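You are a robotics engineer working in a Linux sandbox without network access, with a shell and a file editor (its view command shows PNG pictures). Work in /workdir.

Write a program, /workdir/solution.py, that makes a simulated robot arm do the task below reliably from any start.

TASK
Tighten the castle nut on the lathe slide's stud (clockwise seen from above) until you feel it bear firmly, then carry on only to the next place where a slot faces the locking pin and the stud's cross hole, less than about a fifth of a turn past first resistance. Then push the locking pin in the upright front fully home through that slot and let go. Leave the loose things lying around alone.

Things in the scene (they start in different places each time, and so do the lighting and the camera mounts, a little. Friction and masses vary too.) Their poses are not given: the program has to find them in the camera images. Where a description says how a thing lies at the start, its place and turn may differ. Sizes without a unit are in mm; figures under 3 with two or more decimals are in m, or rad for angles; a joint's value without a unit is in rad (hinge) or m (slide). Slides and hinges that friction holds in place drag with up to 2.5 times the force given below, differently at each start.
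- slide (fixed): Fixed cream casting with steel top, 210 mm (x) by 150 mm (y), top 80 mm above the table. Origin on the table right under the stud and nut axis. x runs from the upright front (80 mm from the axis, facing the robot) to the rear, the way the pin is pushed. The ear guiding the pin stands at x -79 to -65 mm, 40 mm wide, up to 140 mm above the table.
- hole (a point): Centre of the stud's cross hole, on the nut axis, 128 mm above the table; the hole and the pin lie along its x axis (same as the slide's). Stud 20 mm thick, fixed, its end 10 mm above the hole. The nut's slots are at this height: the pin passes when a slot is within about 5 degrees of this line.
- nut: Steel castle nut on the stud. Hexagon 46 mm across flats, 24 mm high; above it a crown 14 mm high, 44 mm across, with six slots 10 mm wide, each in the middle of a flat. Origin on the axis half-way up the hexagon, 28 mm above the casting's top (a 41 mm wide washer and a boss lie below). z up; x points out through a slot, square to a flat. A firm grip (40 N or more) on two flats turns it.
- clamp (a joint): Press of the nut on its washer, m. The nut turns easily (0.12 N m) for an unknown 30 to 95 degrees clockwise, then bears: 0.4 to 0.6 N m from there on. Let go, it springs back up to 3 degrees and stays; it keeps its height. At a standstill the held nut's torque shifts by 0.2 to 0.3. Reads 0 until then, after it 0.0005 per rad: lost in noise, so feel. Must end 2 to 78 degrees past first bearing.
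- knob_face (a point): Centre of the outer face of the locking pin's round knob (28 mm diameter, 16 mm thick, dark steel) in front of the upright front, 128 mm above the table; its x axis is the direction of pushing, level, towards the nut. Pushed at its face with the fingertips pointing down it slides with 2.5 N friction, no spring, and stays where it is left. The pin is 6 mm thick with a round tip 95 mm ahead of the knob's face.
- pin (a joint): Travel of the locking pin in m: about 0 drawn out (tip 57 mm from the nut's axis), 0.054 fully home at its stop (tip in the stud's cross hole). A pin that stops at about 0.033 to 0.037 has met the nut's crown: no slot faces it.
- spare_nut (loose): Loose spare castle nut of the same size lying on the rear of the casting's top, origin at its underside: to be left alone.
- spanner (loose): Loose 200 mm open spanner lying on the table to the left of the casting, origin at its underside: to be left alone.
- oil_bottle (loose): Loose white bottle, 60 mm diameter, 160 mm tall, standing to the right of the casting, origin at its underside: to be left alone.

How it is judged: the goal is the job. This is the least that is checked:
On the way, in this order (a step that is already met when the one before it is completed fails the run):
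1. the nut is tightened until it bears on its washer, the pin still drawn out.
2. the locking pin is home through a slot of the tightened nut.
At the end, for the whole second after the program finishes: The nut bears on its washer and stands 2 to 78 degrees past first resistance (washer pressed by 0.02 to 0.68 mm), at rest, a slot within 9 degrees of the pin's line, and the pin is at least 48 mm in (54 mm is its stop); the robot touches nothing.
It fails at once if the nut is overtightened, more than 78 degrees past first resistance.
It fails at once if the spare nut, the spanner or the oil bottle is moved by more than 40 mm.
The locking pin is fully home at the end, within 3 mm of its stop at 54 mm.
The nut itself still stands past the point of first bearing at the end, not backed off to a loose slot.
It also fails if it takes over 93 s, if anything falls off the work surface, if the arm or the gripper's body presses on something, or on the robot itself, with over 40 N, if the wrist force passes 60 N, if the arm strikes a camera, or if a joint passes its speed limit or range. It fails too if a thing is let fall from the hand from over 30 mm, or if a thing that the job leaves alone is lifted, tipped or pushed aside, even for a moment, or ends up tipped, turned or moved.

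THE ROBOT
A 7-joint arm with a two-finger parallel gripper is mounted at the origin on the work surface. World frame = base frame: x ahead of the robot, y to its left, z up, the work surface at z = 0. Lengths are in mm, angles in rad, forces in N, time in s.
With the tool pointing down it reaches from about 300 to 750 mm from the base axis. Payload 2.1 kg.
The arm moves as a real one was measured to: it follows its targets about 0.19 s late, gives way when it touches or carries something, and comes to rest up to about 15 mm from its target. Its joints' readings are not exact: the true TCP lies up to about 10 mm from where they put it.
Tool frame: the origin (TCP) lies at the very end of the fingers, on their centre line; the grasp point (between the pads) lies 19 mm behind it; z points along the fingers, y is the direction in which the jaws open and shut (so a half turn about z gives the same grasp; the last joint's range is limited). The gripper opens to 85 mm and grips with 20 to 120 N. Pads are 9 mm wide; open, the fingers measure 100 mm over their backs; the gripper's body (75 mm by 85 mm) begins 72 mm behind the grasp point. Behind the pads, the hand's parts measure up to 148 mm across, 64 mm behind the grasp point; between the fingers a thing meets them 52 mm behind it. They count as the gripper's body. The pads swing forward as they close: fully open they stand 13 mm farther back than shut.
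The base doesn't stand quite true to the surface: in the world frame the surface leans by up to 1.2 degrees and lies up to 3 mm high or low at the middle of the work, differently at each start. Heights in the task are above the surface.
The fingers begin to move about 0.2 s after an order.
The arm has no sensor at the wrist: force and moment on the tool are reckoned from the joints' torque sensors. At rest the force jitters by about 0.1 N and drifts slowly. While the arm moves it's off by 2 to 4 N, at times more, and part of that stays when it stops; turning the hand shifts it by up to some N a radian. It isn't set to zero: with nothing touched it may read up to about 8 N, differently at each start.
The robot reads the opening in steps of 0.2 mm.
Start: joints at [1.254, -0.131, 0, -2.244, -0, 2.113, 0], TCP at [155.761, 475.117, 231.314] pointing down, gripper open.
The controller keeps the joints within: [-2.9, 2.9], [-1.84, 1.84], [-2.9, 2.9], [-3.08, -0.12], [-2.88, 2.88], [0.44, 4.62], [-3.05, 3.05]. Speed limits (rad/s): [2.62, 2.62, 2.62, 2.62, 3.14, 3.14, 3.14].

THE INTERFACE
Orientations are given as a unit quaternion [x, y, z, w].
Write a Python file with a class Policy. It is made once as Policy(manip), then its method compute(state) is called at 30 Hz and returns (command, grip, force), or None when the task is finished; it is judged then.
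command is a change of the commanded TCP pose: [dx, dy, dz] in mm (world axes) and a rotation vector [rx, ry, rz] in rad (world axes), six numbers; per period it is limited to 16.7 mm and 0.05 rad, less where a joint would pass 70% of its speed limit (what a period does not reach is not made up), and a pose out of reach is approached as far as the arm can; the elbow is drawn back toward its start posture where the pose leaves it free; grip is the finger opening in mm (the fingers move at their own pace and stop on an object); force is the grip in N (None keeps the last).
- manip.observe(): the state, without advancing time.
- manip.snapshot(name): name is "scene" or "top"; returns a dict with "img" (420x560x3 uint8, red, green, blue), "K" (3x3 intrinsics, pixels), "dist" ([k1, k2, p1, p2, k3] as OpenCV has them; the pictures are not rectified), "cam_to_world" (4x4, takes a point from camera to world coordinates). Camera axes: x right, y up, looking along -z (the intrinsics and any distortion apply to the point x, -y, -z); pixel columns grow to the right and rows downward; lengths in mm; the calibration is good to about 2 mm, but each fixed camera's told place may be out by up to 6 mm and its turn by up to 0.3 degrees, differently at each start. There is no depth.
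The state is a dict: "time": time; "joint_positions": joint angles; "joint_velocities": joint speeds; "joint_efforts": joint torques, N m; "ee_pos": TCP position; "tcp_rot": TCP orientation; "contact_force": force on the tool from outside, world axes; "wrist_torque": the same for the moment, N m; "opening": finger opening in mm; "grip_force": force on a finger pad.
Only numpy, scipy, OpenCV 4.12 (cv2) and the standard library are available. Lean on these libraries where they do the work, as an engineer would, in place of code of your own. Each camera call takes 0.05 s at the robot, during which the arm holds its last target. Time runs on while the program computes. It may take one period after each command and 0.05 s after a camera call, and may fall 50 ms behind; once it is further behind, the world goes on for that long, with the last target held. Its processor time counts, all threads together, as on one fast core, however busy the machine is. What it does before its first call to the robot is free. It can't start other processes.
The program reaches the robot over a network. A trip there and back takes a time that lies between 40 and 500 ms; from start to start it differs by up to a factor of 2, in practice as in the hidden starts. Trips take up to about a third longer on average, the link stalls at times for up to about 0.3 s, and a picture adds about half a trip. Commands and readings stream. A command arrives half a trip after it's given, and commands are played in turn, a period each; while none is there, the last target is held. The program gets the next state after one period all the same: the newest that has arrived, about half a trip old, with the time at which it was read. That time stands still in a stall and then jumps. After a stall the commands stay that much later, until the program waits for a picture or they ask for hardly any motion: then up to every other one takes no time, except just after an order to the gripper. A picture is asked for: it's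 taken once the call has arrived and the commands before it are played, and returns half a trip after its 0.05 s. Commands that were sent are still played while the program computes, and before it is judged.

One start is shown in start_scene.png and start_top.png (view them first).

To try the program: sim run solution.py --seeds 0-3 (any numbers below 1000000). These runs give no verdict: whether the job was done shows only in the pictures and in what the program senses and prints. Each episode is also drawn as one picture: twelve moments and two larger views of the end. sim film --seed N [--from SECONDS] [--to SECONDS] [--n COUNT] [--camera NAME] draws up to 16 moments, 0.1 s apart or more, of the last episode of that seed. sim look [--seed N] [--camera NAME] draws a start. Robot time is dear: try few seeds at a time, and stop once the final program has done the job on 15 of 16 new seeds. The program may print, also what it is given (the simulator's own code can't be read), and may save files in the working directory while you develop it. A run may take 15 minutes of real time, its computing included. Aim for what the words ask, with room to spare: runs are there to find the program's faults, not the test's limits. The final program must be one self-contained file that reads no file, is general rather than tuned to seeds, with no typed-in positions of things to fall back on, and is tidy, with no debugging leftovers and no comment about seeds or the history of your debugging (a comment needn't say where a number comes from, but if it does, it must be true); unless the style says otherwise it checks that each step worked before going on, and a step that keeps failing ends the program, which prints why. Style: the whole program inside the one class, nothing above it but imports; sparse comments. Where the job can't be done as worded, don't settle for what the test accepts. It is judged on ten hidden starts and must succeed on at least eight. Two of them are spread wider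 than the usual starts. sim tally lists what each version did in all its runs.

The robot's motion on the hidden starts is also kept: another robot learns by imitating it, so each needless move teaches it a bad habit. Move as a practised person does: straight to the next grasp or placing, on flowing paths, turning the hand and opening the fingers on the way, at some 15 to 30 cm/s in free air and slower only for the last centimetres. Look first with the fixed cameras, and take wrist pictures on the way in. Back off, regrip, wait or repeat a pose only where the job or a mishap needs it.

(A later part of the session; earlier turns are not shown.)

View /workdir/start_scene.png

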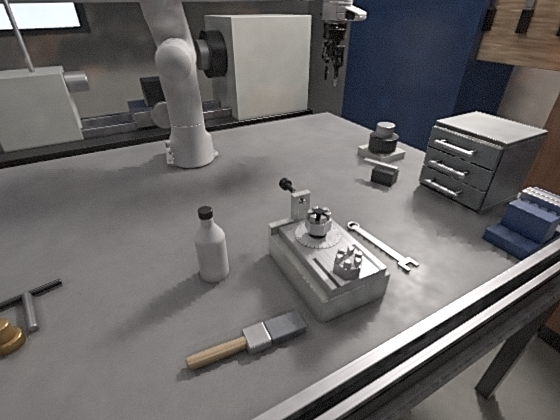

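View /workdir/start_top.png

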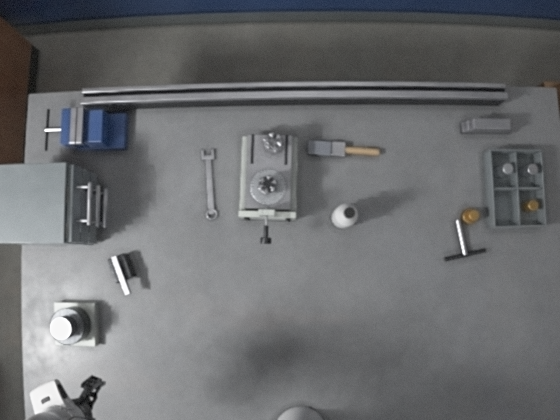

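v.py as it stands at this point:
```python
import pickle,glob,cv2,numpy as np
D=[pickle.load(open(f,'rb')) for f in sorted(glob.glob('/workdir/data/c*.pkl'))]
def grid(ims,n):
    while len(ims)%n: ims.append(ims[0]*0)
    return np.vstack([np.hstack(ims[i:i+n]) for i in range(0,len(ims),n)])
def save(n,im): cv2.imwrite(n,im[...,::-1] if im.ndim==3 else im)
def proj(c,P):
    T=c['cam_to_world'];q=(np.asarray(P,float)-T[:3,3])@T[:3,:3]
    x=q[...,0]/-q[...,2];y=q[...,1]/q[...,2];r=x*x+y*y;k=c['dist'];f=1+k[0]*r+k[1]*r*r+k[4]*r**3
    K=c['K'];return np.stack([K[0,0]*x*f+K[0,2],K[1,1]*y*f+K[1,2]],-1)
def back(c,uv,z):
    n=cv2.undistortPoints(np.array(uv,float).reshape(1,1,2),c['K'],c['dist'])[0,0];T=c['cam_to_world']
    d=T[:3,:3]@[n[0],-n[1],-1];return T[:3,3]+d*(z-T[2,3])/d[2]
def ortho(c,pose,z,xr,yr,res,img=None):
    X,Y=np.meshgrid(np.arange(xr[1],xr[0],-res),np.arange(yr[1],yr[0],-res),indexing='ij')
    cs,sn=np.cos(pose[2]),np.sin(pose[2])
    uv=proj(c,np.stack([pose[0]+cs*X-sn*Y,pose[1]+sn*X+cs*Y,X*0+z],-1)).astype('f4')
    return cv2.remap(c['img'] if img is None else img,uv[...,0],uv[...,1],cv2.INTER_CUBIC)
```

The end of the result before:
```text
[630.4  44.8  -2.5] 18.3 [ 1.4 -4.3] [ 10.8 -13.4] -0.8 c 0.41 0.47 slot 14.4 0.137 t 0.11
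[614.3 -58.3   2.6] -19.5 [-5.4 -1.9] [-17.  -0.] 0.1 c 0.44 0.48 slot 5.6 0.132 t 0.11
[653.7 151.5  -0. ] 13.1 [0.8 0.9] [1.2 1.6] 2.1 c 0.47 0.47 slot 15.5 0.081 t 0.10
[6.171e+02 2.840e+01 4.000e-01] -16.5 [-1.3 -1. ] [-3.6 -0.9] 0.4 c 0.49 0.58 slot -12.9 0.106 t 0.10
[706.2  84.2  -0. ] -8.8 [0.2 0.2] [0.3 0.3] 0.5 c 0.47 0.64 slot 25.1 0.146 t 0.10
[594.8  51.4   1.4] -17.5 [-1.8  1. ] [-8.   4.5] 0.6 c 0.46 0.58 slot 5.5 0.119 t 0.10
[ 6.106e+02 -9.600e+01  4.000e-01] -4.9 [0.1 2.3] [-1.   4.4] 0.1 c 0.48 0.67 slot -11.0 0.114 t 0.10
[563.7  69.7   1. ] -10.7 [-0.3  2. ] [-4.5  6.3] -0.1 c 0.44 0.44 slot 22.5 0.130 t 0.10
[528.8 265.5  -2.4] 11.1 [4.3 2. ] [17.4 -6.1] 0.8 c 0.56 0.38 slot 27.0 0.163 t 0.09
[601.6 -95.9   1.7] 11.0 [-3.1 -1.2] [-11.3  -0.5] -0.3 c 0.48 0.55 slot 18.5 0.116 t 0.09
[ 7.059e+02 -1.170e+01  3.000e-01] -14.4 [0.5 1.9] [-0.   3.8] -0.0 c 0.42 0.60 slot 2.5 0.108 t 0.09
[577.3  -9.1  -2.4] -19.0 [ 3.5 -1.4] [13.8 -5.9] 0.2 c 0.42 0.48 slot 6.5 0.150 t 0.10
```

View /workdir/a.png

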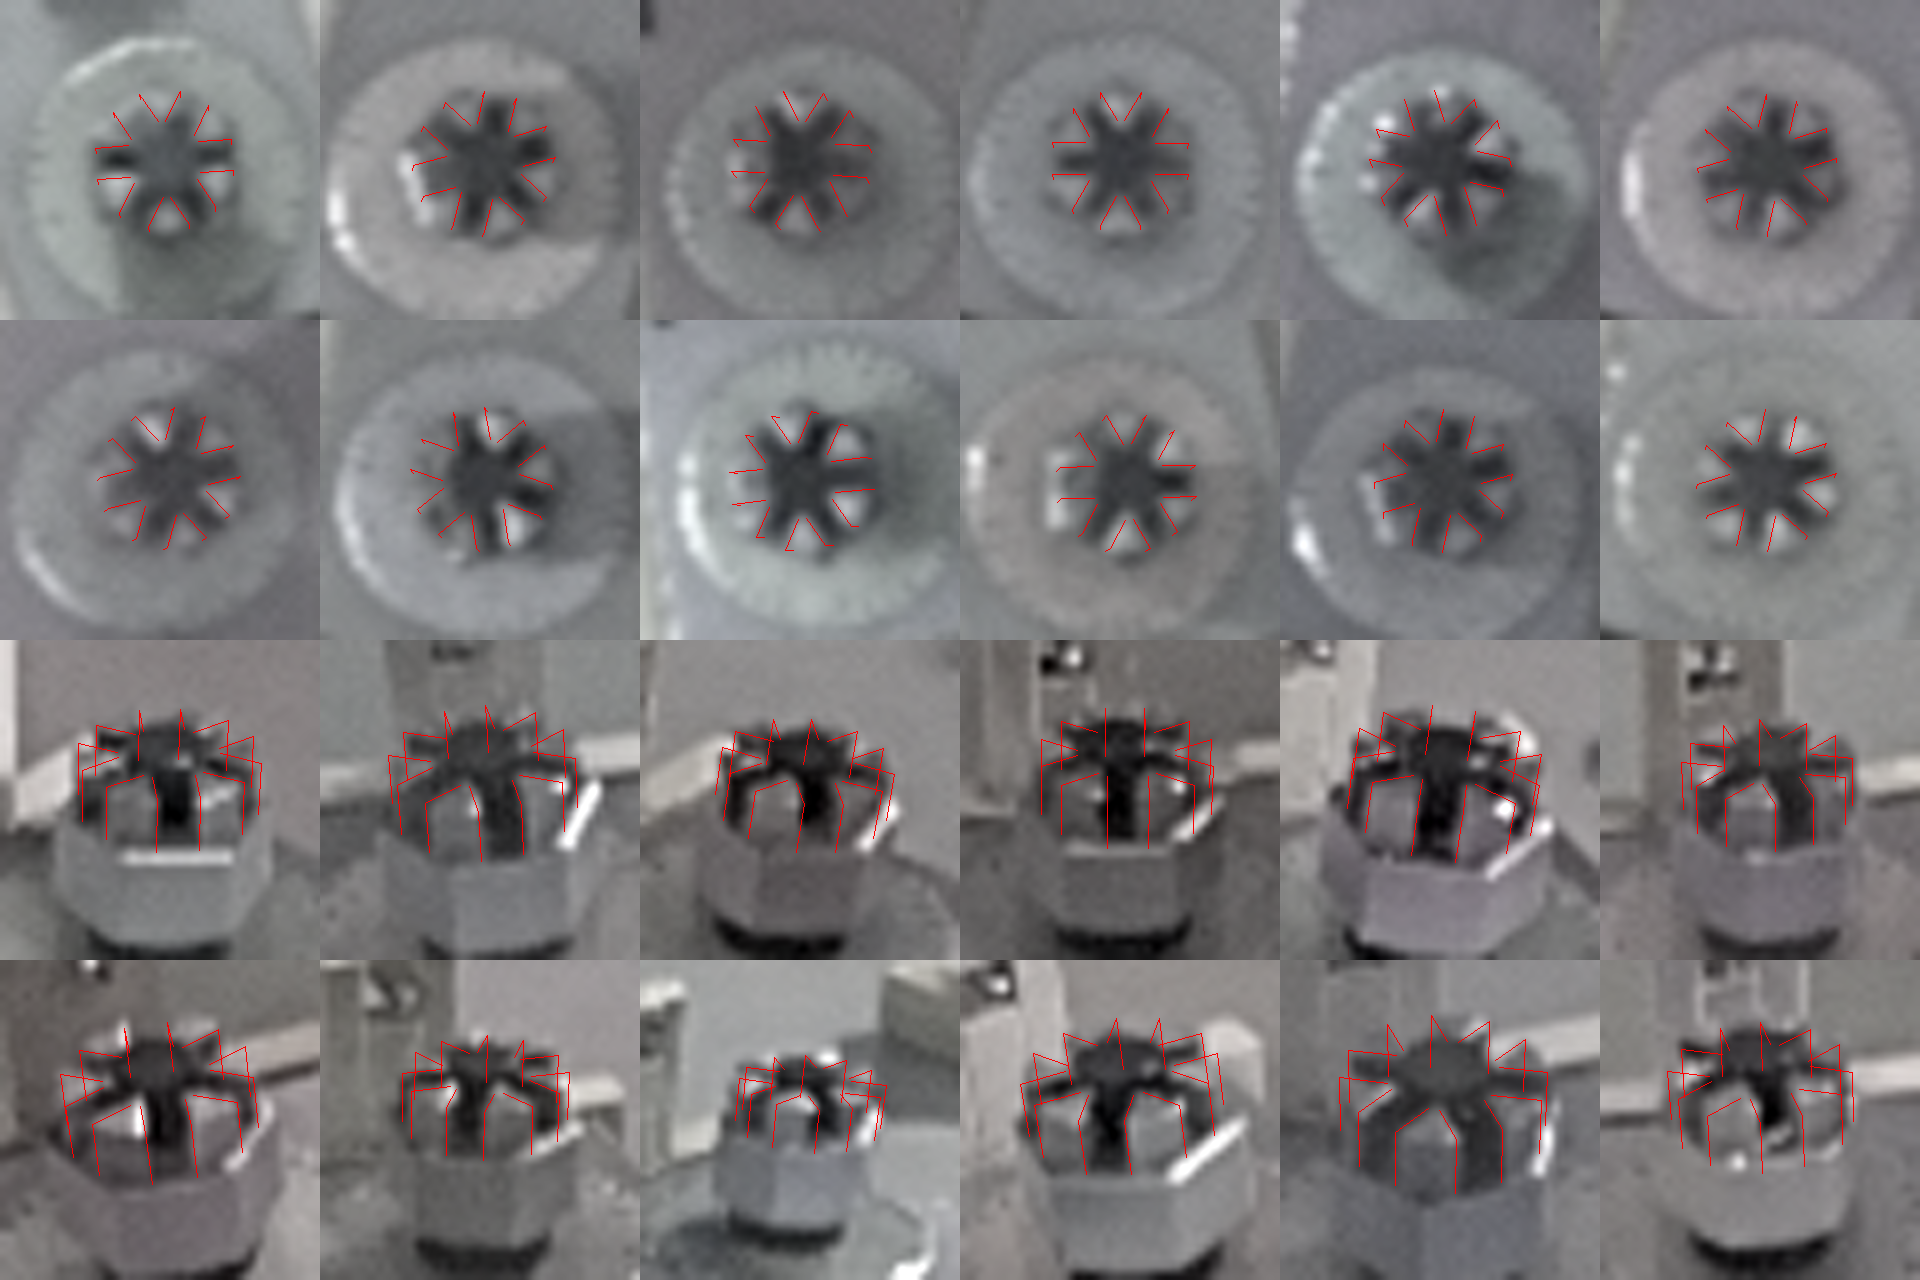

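```bash
cd /workdir; mkdir -p logs; cat > head.txt <<'E'
import numpy as np, cv2, pickle
from scipy import ndimage, optimize, linalg
from scipy.spatial.transform import Rotation as R
class Policy:
    TOP_Z=80;PIN_Z=128;HEX_Z=108
    def __init__(s,m):
        s.manip=m; s.log=[]; s.notes=[]; s.g=s.run(); s.grip=85; s.force=80; s.tag=''
    def note(s,*a): s.notes.append(a)
    def compute(s,st):
        s.st=st
        r=next(s.g,None)
        s.log.append(dict(st,cmd=np.r_[s.p,s.yaw],tag=s.tag))
        if r is None:
            pickle.dump((s.log,s.notes),open('/workdir/logs/e%d.pkl'%s.id,'wb')); print(s.id)
        return r
    def send(s,p,yaw):
        d=np.r_[p-s.p,0,0,yaw-s.yaw]; s.p=np.array(p,float); s.yaw=yaw
        return d,s.grip,s.force
    def move(s,p,yaw,T,tag,lin=False):
        s.tag=tag;p0,y0=s.p.copy(),s.yaw;n=int(T*30)
        for i in range(1,n+1):
            u=i/n;u=u if lin else u**3*(10-15*u+6*u*u)
            yield s.send(p0+(p-p0)*u,y0+(yaw-y0)*u)
    def run(s):
        s.p=s.st['ee_pos'].copy(); m=R.from_quat(s.st['tcp_rot']).as_matrix(); s.yaw=np.arctan2(m[1,0],m[0,0])
        pose,slot=s.locate(); s.id=int(pose[0]); s.note('pose',pose,slot)
        y=pose[3]+slot+np.pi/2; az=np.arctan2(pose[1],pose[0])
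        y=az+0.3+(y-az-0.3)%(np.pi/3)
        h=pose[:3]+[0,0,175]
        yield from s.move(h,y,3.5,'go')
        yield from s.move(h,y,1.5,'hold')
        s.note('pic',s.picture('scene'),s.picture('top'))
        e=h-s.st['ee_pos'];print('err',e)
        yield from s.move(h+e,y,.5,'fix')
        yield from s.move(h+e,y,1.,'hold')
        e=e+h-s.st['ee_pos'];print('err',e)
        g=pose[:3]+[0,0,99]
        yield from s.move(g+e,y,1.5,'down')
        yield from s.move(g+e,y,1.,'hold')
        s.note('pic',s.picture('scene'))
        s.grip=0
        yield from s.move(s.p,y,2.,'close')
        s.note('pic',s.picture('scene'))
        yield from s.move(s.p,y-np.radians(110),4.,'turn',True)
        yield from s.move(s.p,s.yaw,1.5,'hold')
        s.note('pic',s.picture('scene'))
        s.grip=70
        yield from s.move(s.p,s.yaw,1.5,'open')
        yield from s.move(s.p+[0,0,70],s.yaw,1.,'up')
        s.grip=0
        yield from s.move(s.place(pose,(-175,0,175)),pose[3],2.,'away')
        yield from s.move(s.p,s.yaw,1.,'hold')
        s.note('pic',s.picture('scene'),s.picture('top'))
E
cat head.txt vis.txt > exp.py; sim run exp.py --seeds 0-1
cat > pl.py <<'E'
import numpy as np,cv2,pickle
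from scipy.spatial.transform import Rotation as R
def load(f):
    L,N=pickle.load(open(f,'rb'));A={k:np.array([l[k] for l in L]) for k in L[0]}
    m=R.from_quat(A['tcp_rot']).as_matrix();A['yaw']=np.unwrap(np.arctan2(m[:,1,0],m[:,0,0]));A['z']=m[:,:,2]
    return A,N
def plot(t,Y,title,tags=None,w=950,h=230):
    Y=np.asarray(Y,float).reshape(len(t),-1);im=np.full((h,w,3),255,'u1');lo,hi=np.nanmin(Y),np.nanmax(Y)+1e-9
    fx=lambda t_:50+(t_-t.min())/(t.max()-t.min())*(w-55);fy=lambda y:h-15-(y-lo)/(hi-lo)*(h-35)
    st=10**np.floor(np.log10((hi-lo)/2));st*=1 if (hi-lo)/st<9 else 2 if (hi-lo)/st<14 else 5
    for y in np.arange(np.ceil(lo/st)*st,hi,st): cv2.line(im,(50,int(fy(y))),(w,int(fy(y))),(225,)*3);cv2.putText(im,'%.3g'%round(y,6),(2,int(fy(y))+4),0,.4,(0,0,0))
    for x in np.arange(np.ceil(t.min()),t.max(),1 if np.ptp(t)<40 else 10): cv2.putText(im,'%d'%x,(int(fx(x))-4,h-2),0,.35,(0,0,0))
    if tags is not None:
        for i in range(1,len(t)):
            if tags[i]!=tags[i-1]: cv2.line(im,(int(fx(t[i])),0),(int(fx(t[i])),h),(200,200,200));cv2.putText(im,str(tags[i])[:5],(int(fx(t[i])),24),0,.35,(90,90,90))
    for k in range(Y.shape[1]): cv2.polylines(im,[np.c_[fx(t),fy(Y[:,k])].astype(np.int32)],False,[(0,0,220),(0,150,0),(220,0,0),(0,0,0)][k],1,cv2.LINE_AA)
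    cv2.putText(im,title,(55,11),0,.45,(0,0,0));return im
def sheet(A):
    t=A['time'];g=A['tag']
    return np.vstack([plot(t,np.clip(A['ee_pos']-A['cmd'][:,:3],-25,25),'pos-cmd',g),plot(t,np.c_[np.degrees(A['z'][:,:2]),np.clip(np.degrees(A['yaw']-A['cmd'][:,3]),-12,12)],'tilt, yaw-cmd',g),plot(t,A['contact_force'],'F',g),plot(t,A['wrist_torque'][:,:2],'Mxy',g),plot(t,np.c_[A['wrist_torque'][:,2],A['joint_efforts'][:,6]],'Mz, tau7',g),plot(t,np.clip(A['opening'],43,52),'open',g)])
if __name__=='__main__':
    import sys
    cv2.imwrite('a.png',np.hstack([sheet(load(f)[0]) for f in sys.argv[1:]]))
E
python3 pl.py logs/e*.pkl
```

View /workdir/a.png

```text
seed 0: ran (25.87 s)
  peaks (forces smoothed over 0.04 s; joint_speed as a share of its limit): {'wrist_N': 9.82, 'joint_speed': 0.35}
  printed:
    err [-0.49476615 -3.71511143  4.81241595]
    err [-3.08394092 -3.42668904  7.34997747]
    614
seed 1: ran (26.56 s)
  peaks (forces smoothed over 0.04 s; joint_speed as a share of its limit): {'wrist_N': 11.17, 'joint_speed': 0.36}
  printed:
    err [ 0.64500312 -3.84152798  4.37697797]
    err [-1.3925222  -3.92038561  6.34944278]
    630
seed 0 drawn, picture: /workdir/pics/film_14_0.png
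seed 1 drawn, picture: /workdir/pics/film_14_1.png
2 run
```

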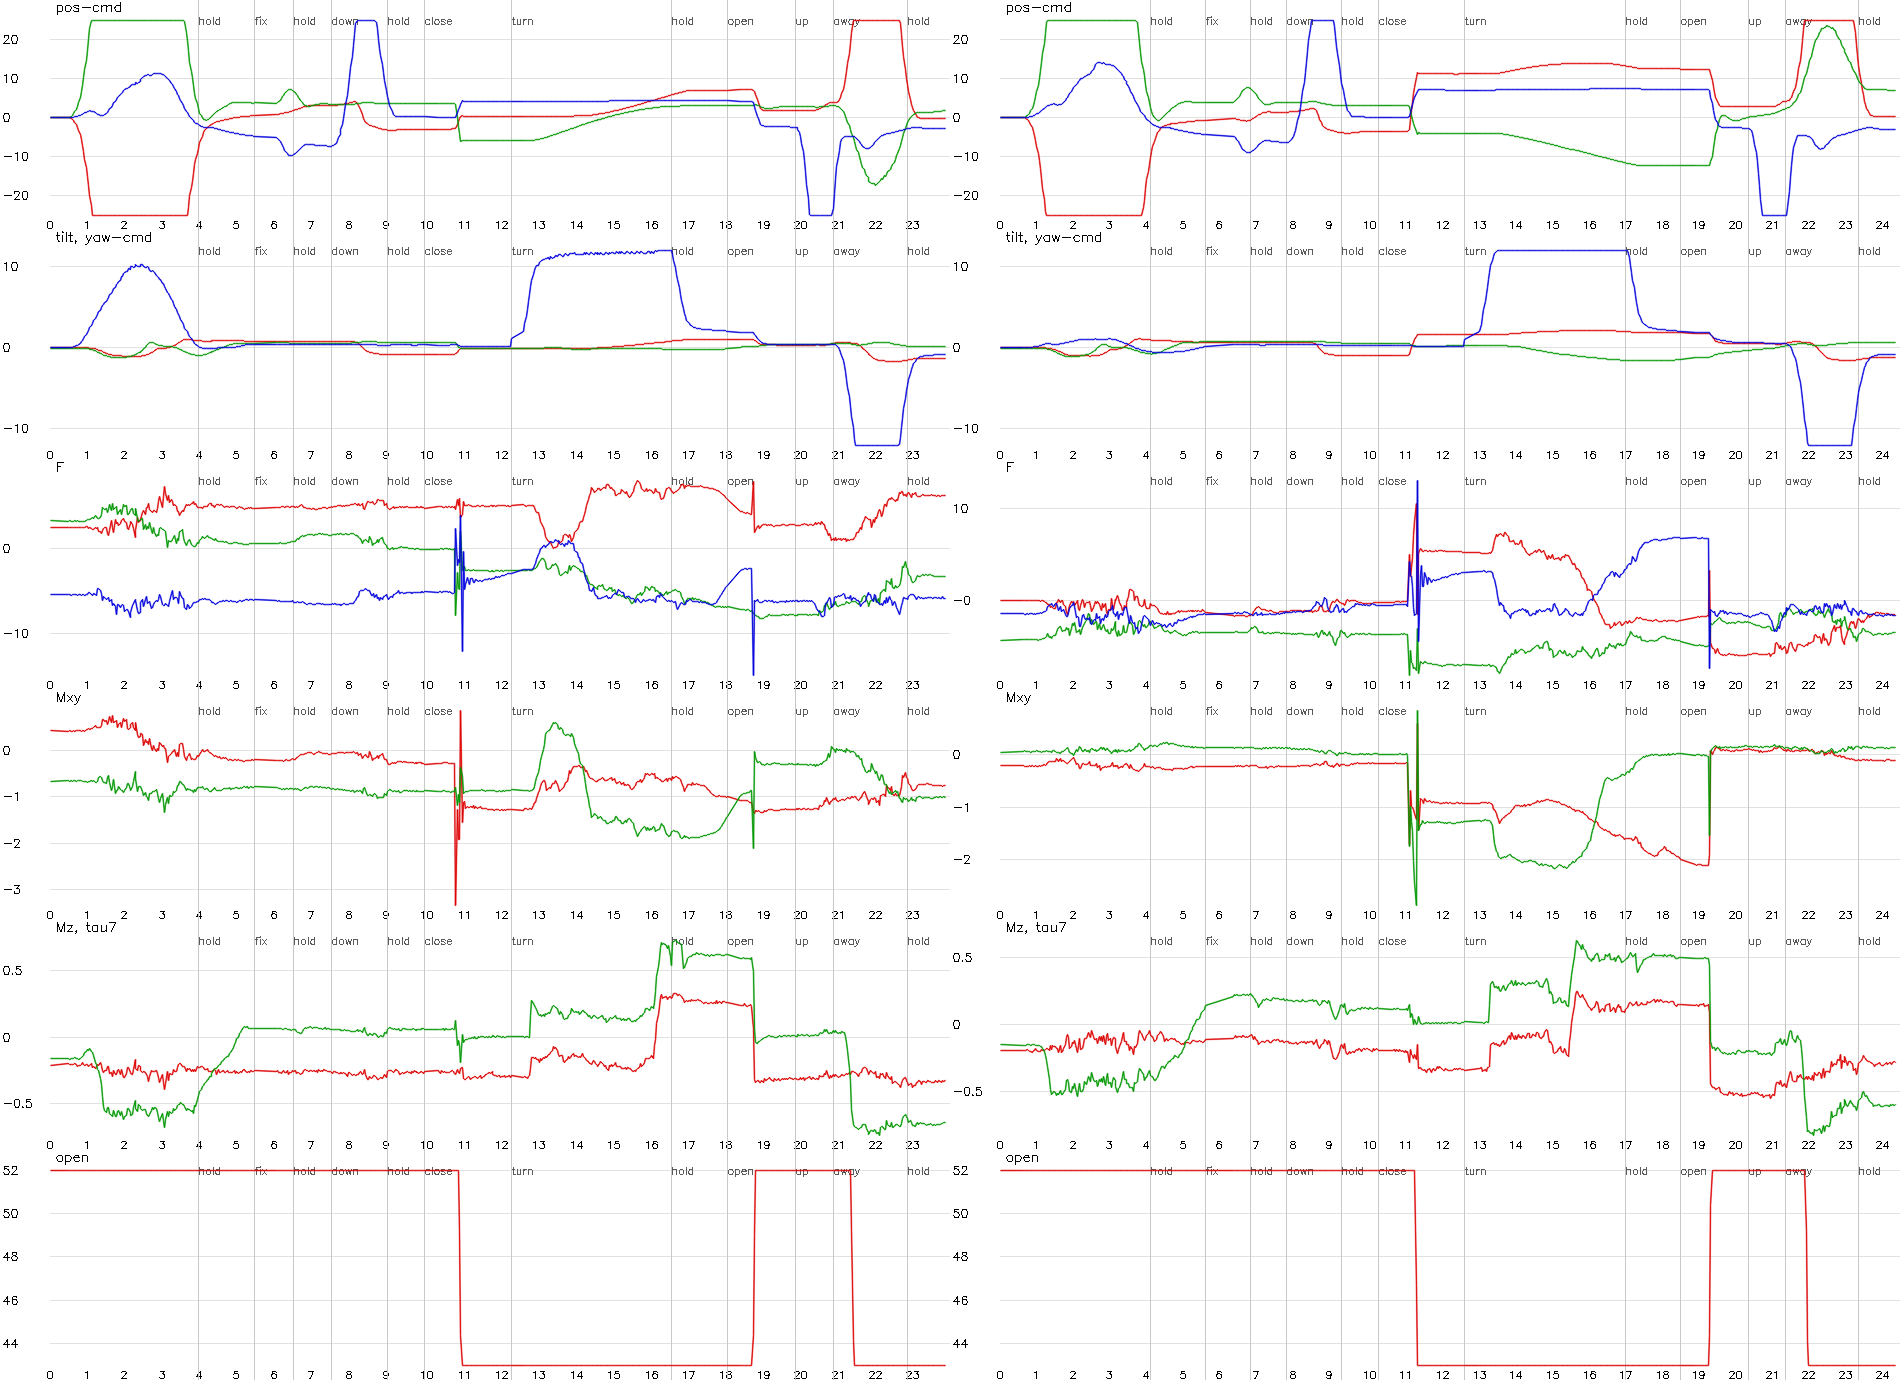

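```bash
cd /workdir; cat > t4.py <<'E'
from pl import *
import v,glob
ims=[]
for f in sorted(glob.glob('logs/e*.pkl')):
    A,N=load(f);pose=N[1][1];print(N[1])
    i=np.where(np.isin(A['tag'],['close','turn']))[0];print(A['opening'][i][8:40],A['opening'][i][40::8],A['grip_force'][i][::8],A['opening'][-40::4],(A['ee_pos'][i][::12]-pose[:3]).round(1))
    for n in N[2:]:
        c=n[1];u=v.proj(c,pose[:3]+[0,0,150]).astype(int)
        if n is N[-1]:u=u-[30,20]
        ims.append(cv2.resize(c['img'][max(u[1]-80,0):u[1]+60,u[0]-50:u[0]+50],(400,560),interpolation=cv2.INTER_CUBIC))
v.save('a.png',v.grid(ims,5))
E
python3 t4.py
```

View /workdir/a.png

View /workdir/pics/film_14_1.png

```text
('pose', array([ 6.14277602e+02, -5.82561108e+01,  2.55714142e+00, -3.39793302e-01]), np.float64(0.09733536016843092))
[85.008 85.008 85.008 82.467 77.847 72.765 69.069 64.218 57.981 52.899
 49.203 44.352 41.811 41.811 41.811 41.811 41.811 41.811 41.811 41.811
 41.811 41.811 41.811 41.811 41.811 41.811 41.811 41.811 41.811 41.811
 41.811 41.811] [41.811 41.811 41.811 41.811 41.811 41.811 41.811 41.811 41.811 41.811
 41.811 41.811 41.811 41.811 41.811 41.811 41.811 41.811] [ 0.          0.          1.72853865 83.96510061 83.95298668 83.94944794
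 84.01012962 84.04320511 84.1026555  84.13714402 84.30899027 84.3475397
 84.33301211 84.16501414 83.86515217 83.70992003 83.69783995 83.67978345
 83.65526547 83.66144803 83.65366994 83.67188687 83.70121609] [0. 0. 0. 0. 0. 0. 0. 0. 0. 0.] [[ -6.    0.3 106.5]
 [ -6.    0.2 106.4]
 [ -2.8  -9.3 110.4]
 [ -2.8  -9.3 110.4]
 [ -2.8  -9.3 110.4]
 [ -2.8  -9.3 110.4]
 [ -2.8  -9.1 110.4]
 [ -2.8  -8.  110.4]
 [ -2.8  -6.7 110.4]
 [ -2.6  -5.3 110.5]
 [ -2.3  -4.1 110.6]
 [ -1.6  -3.1 110.6]
 [ -0.6  -2.1 110.6]
 [  0.4  -1.4 110.6]
 [  1.6  -0.8 110.6]]
('pose', array([ 6.30389091e+02,  4.47880897e+01, -2.49927025e+00,  3.18933390e-01]), np.float64(0.2517668696763768))
[85.008 85.008 85.008 85.008 85.008 81.543 76.692 71.61  66.759 61.677
 56.595 52.899 46.662 42.504 41.811 41.811 41.811 41.811 41.811 41.811
 41.811 41.811 41.811 41.811 41.811 41.811 41.811 41.811 41.811 41.811
 41.811 41.811] [41.811 41.811 41.811 41.811 41.811 41.811 41.811 41.811 41.811 41.811
 41.811 41.811 41.811 41.811 41.811 41.811 41.811 41.811] [ 0.          0.          2.335409   83.75319432 83.63289108 83.65300002
 83.67078144 83.6817992  83.70818091 83.6489067  83.33818177 83.32487253
 83.31737146 83.31160522 83.31137545 83.31254631 83.314925   83.27622415
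 83.28810292 83.35442372 83.43781366 83.52067724 83.52622738] [0. 0. 0. 0. 0. 0. 0. 0. 0. 0.] [[ -5.1  -0.9 105.4]
 [ -5.1  -0.9 105.4]
 [  9.8  -8.  112.4]
 [  9.8  -8.  112.4]
 [  9.8  -7.9 112.4]
 [  9.8  -7.9 112.4]
 [  9.8  -7.9 112.4]
 [ 10.5  -8.4 112.5]
 [ 11.2  -9.1 112.5]
 [ 11.7 -10.  112.5]
 [ 12.2 -10.9 112.6]
 [ 12.4 -11.9 112.6]
 [ 12.5 -12.7 112.6]
 [ 12.5 -13.7 112.7]
 [ 12.4 -14.6 112.7]]
```

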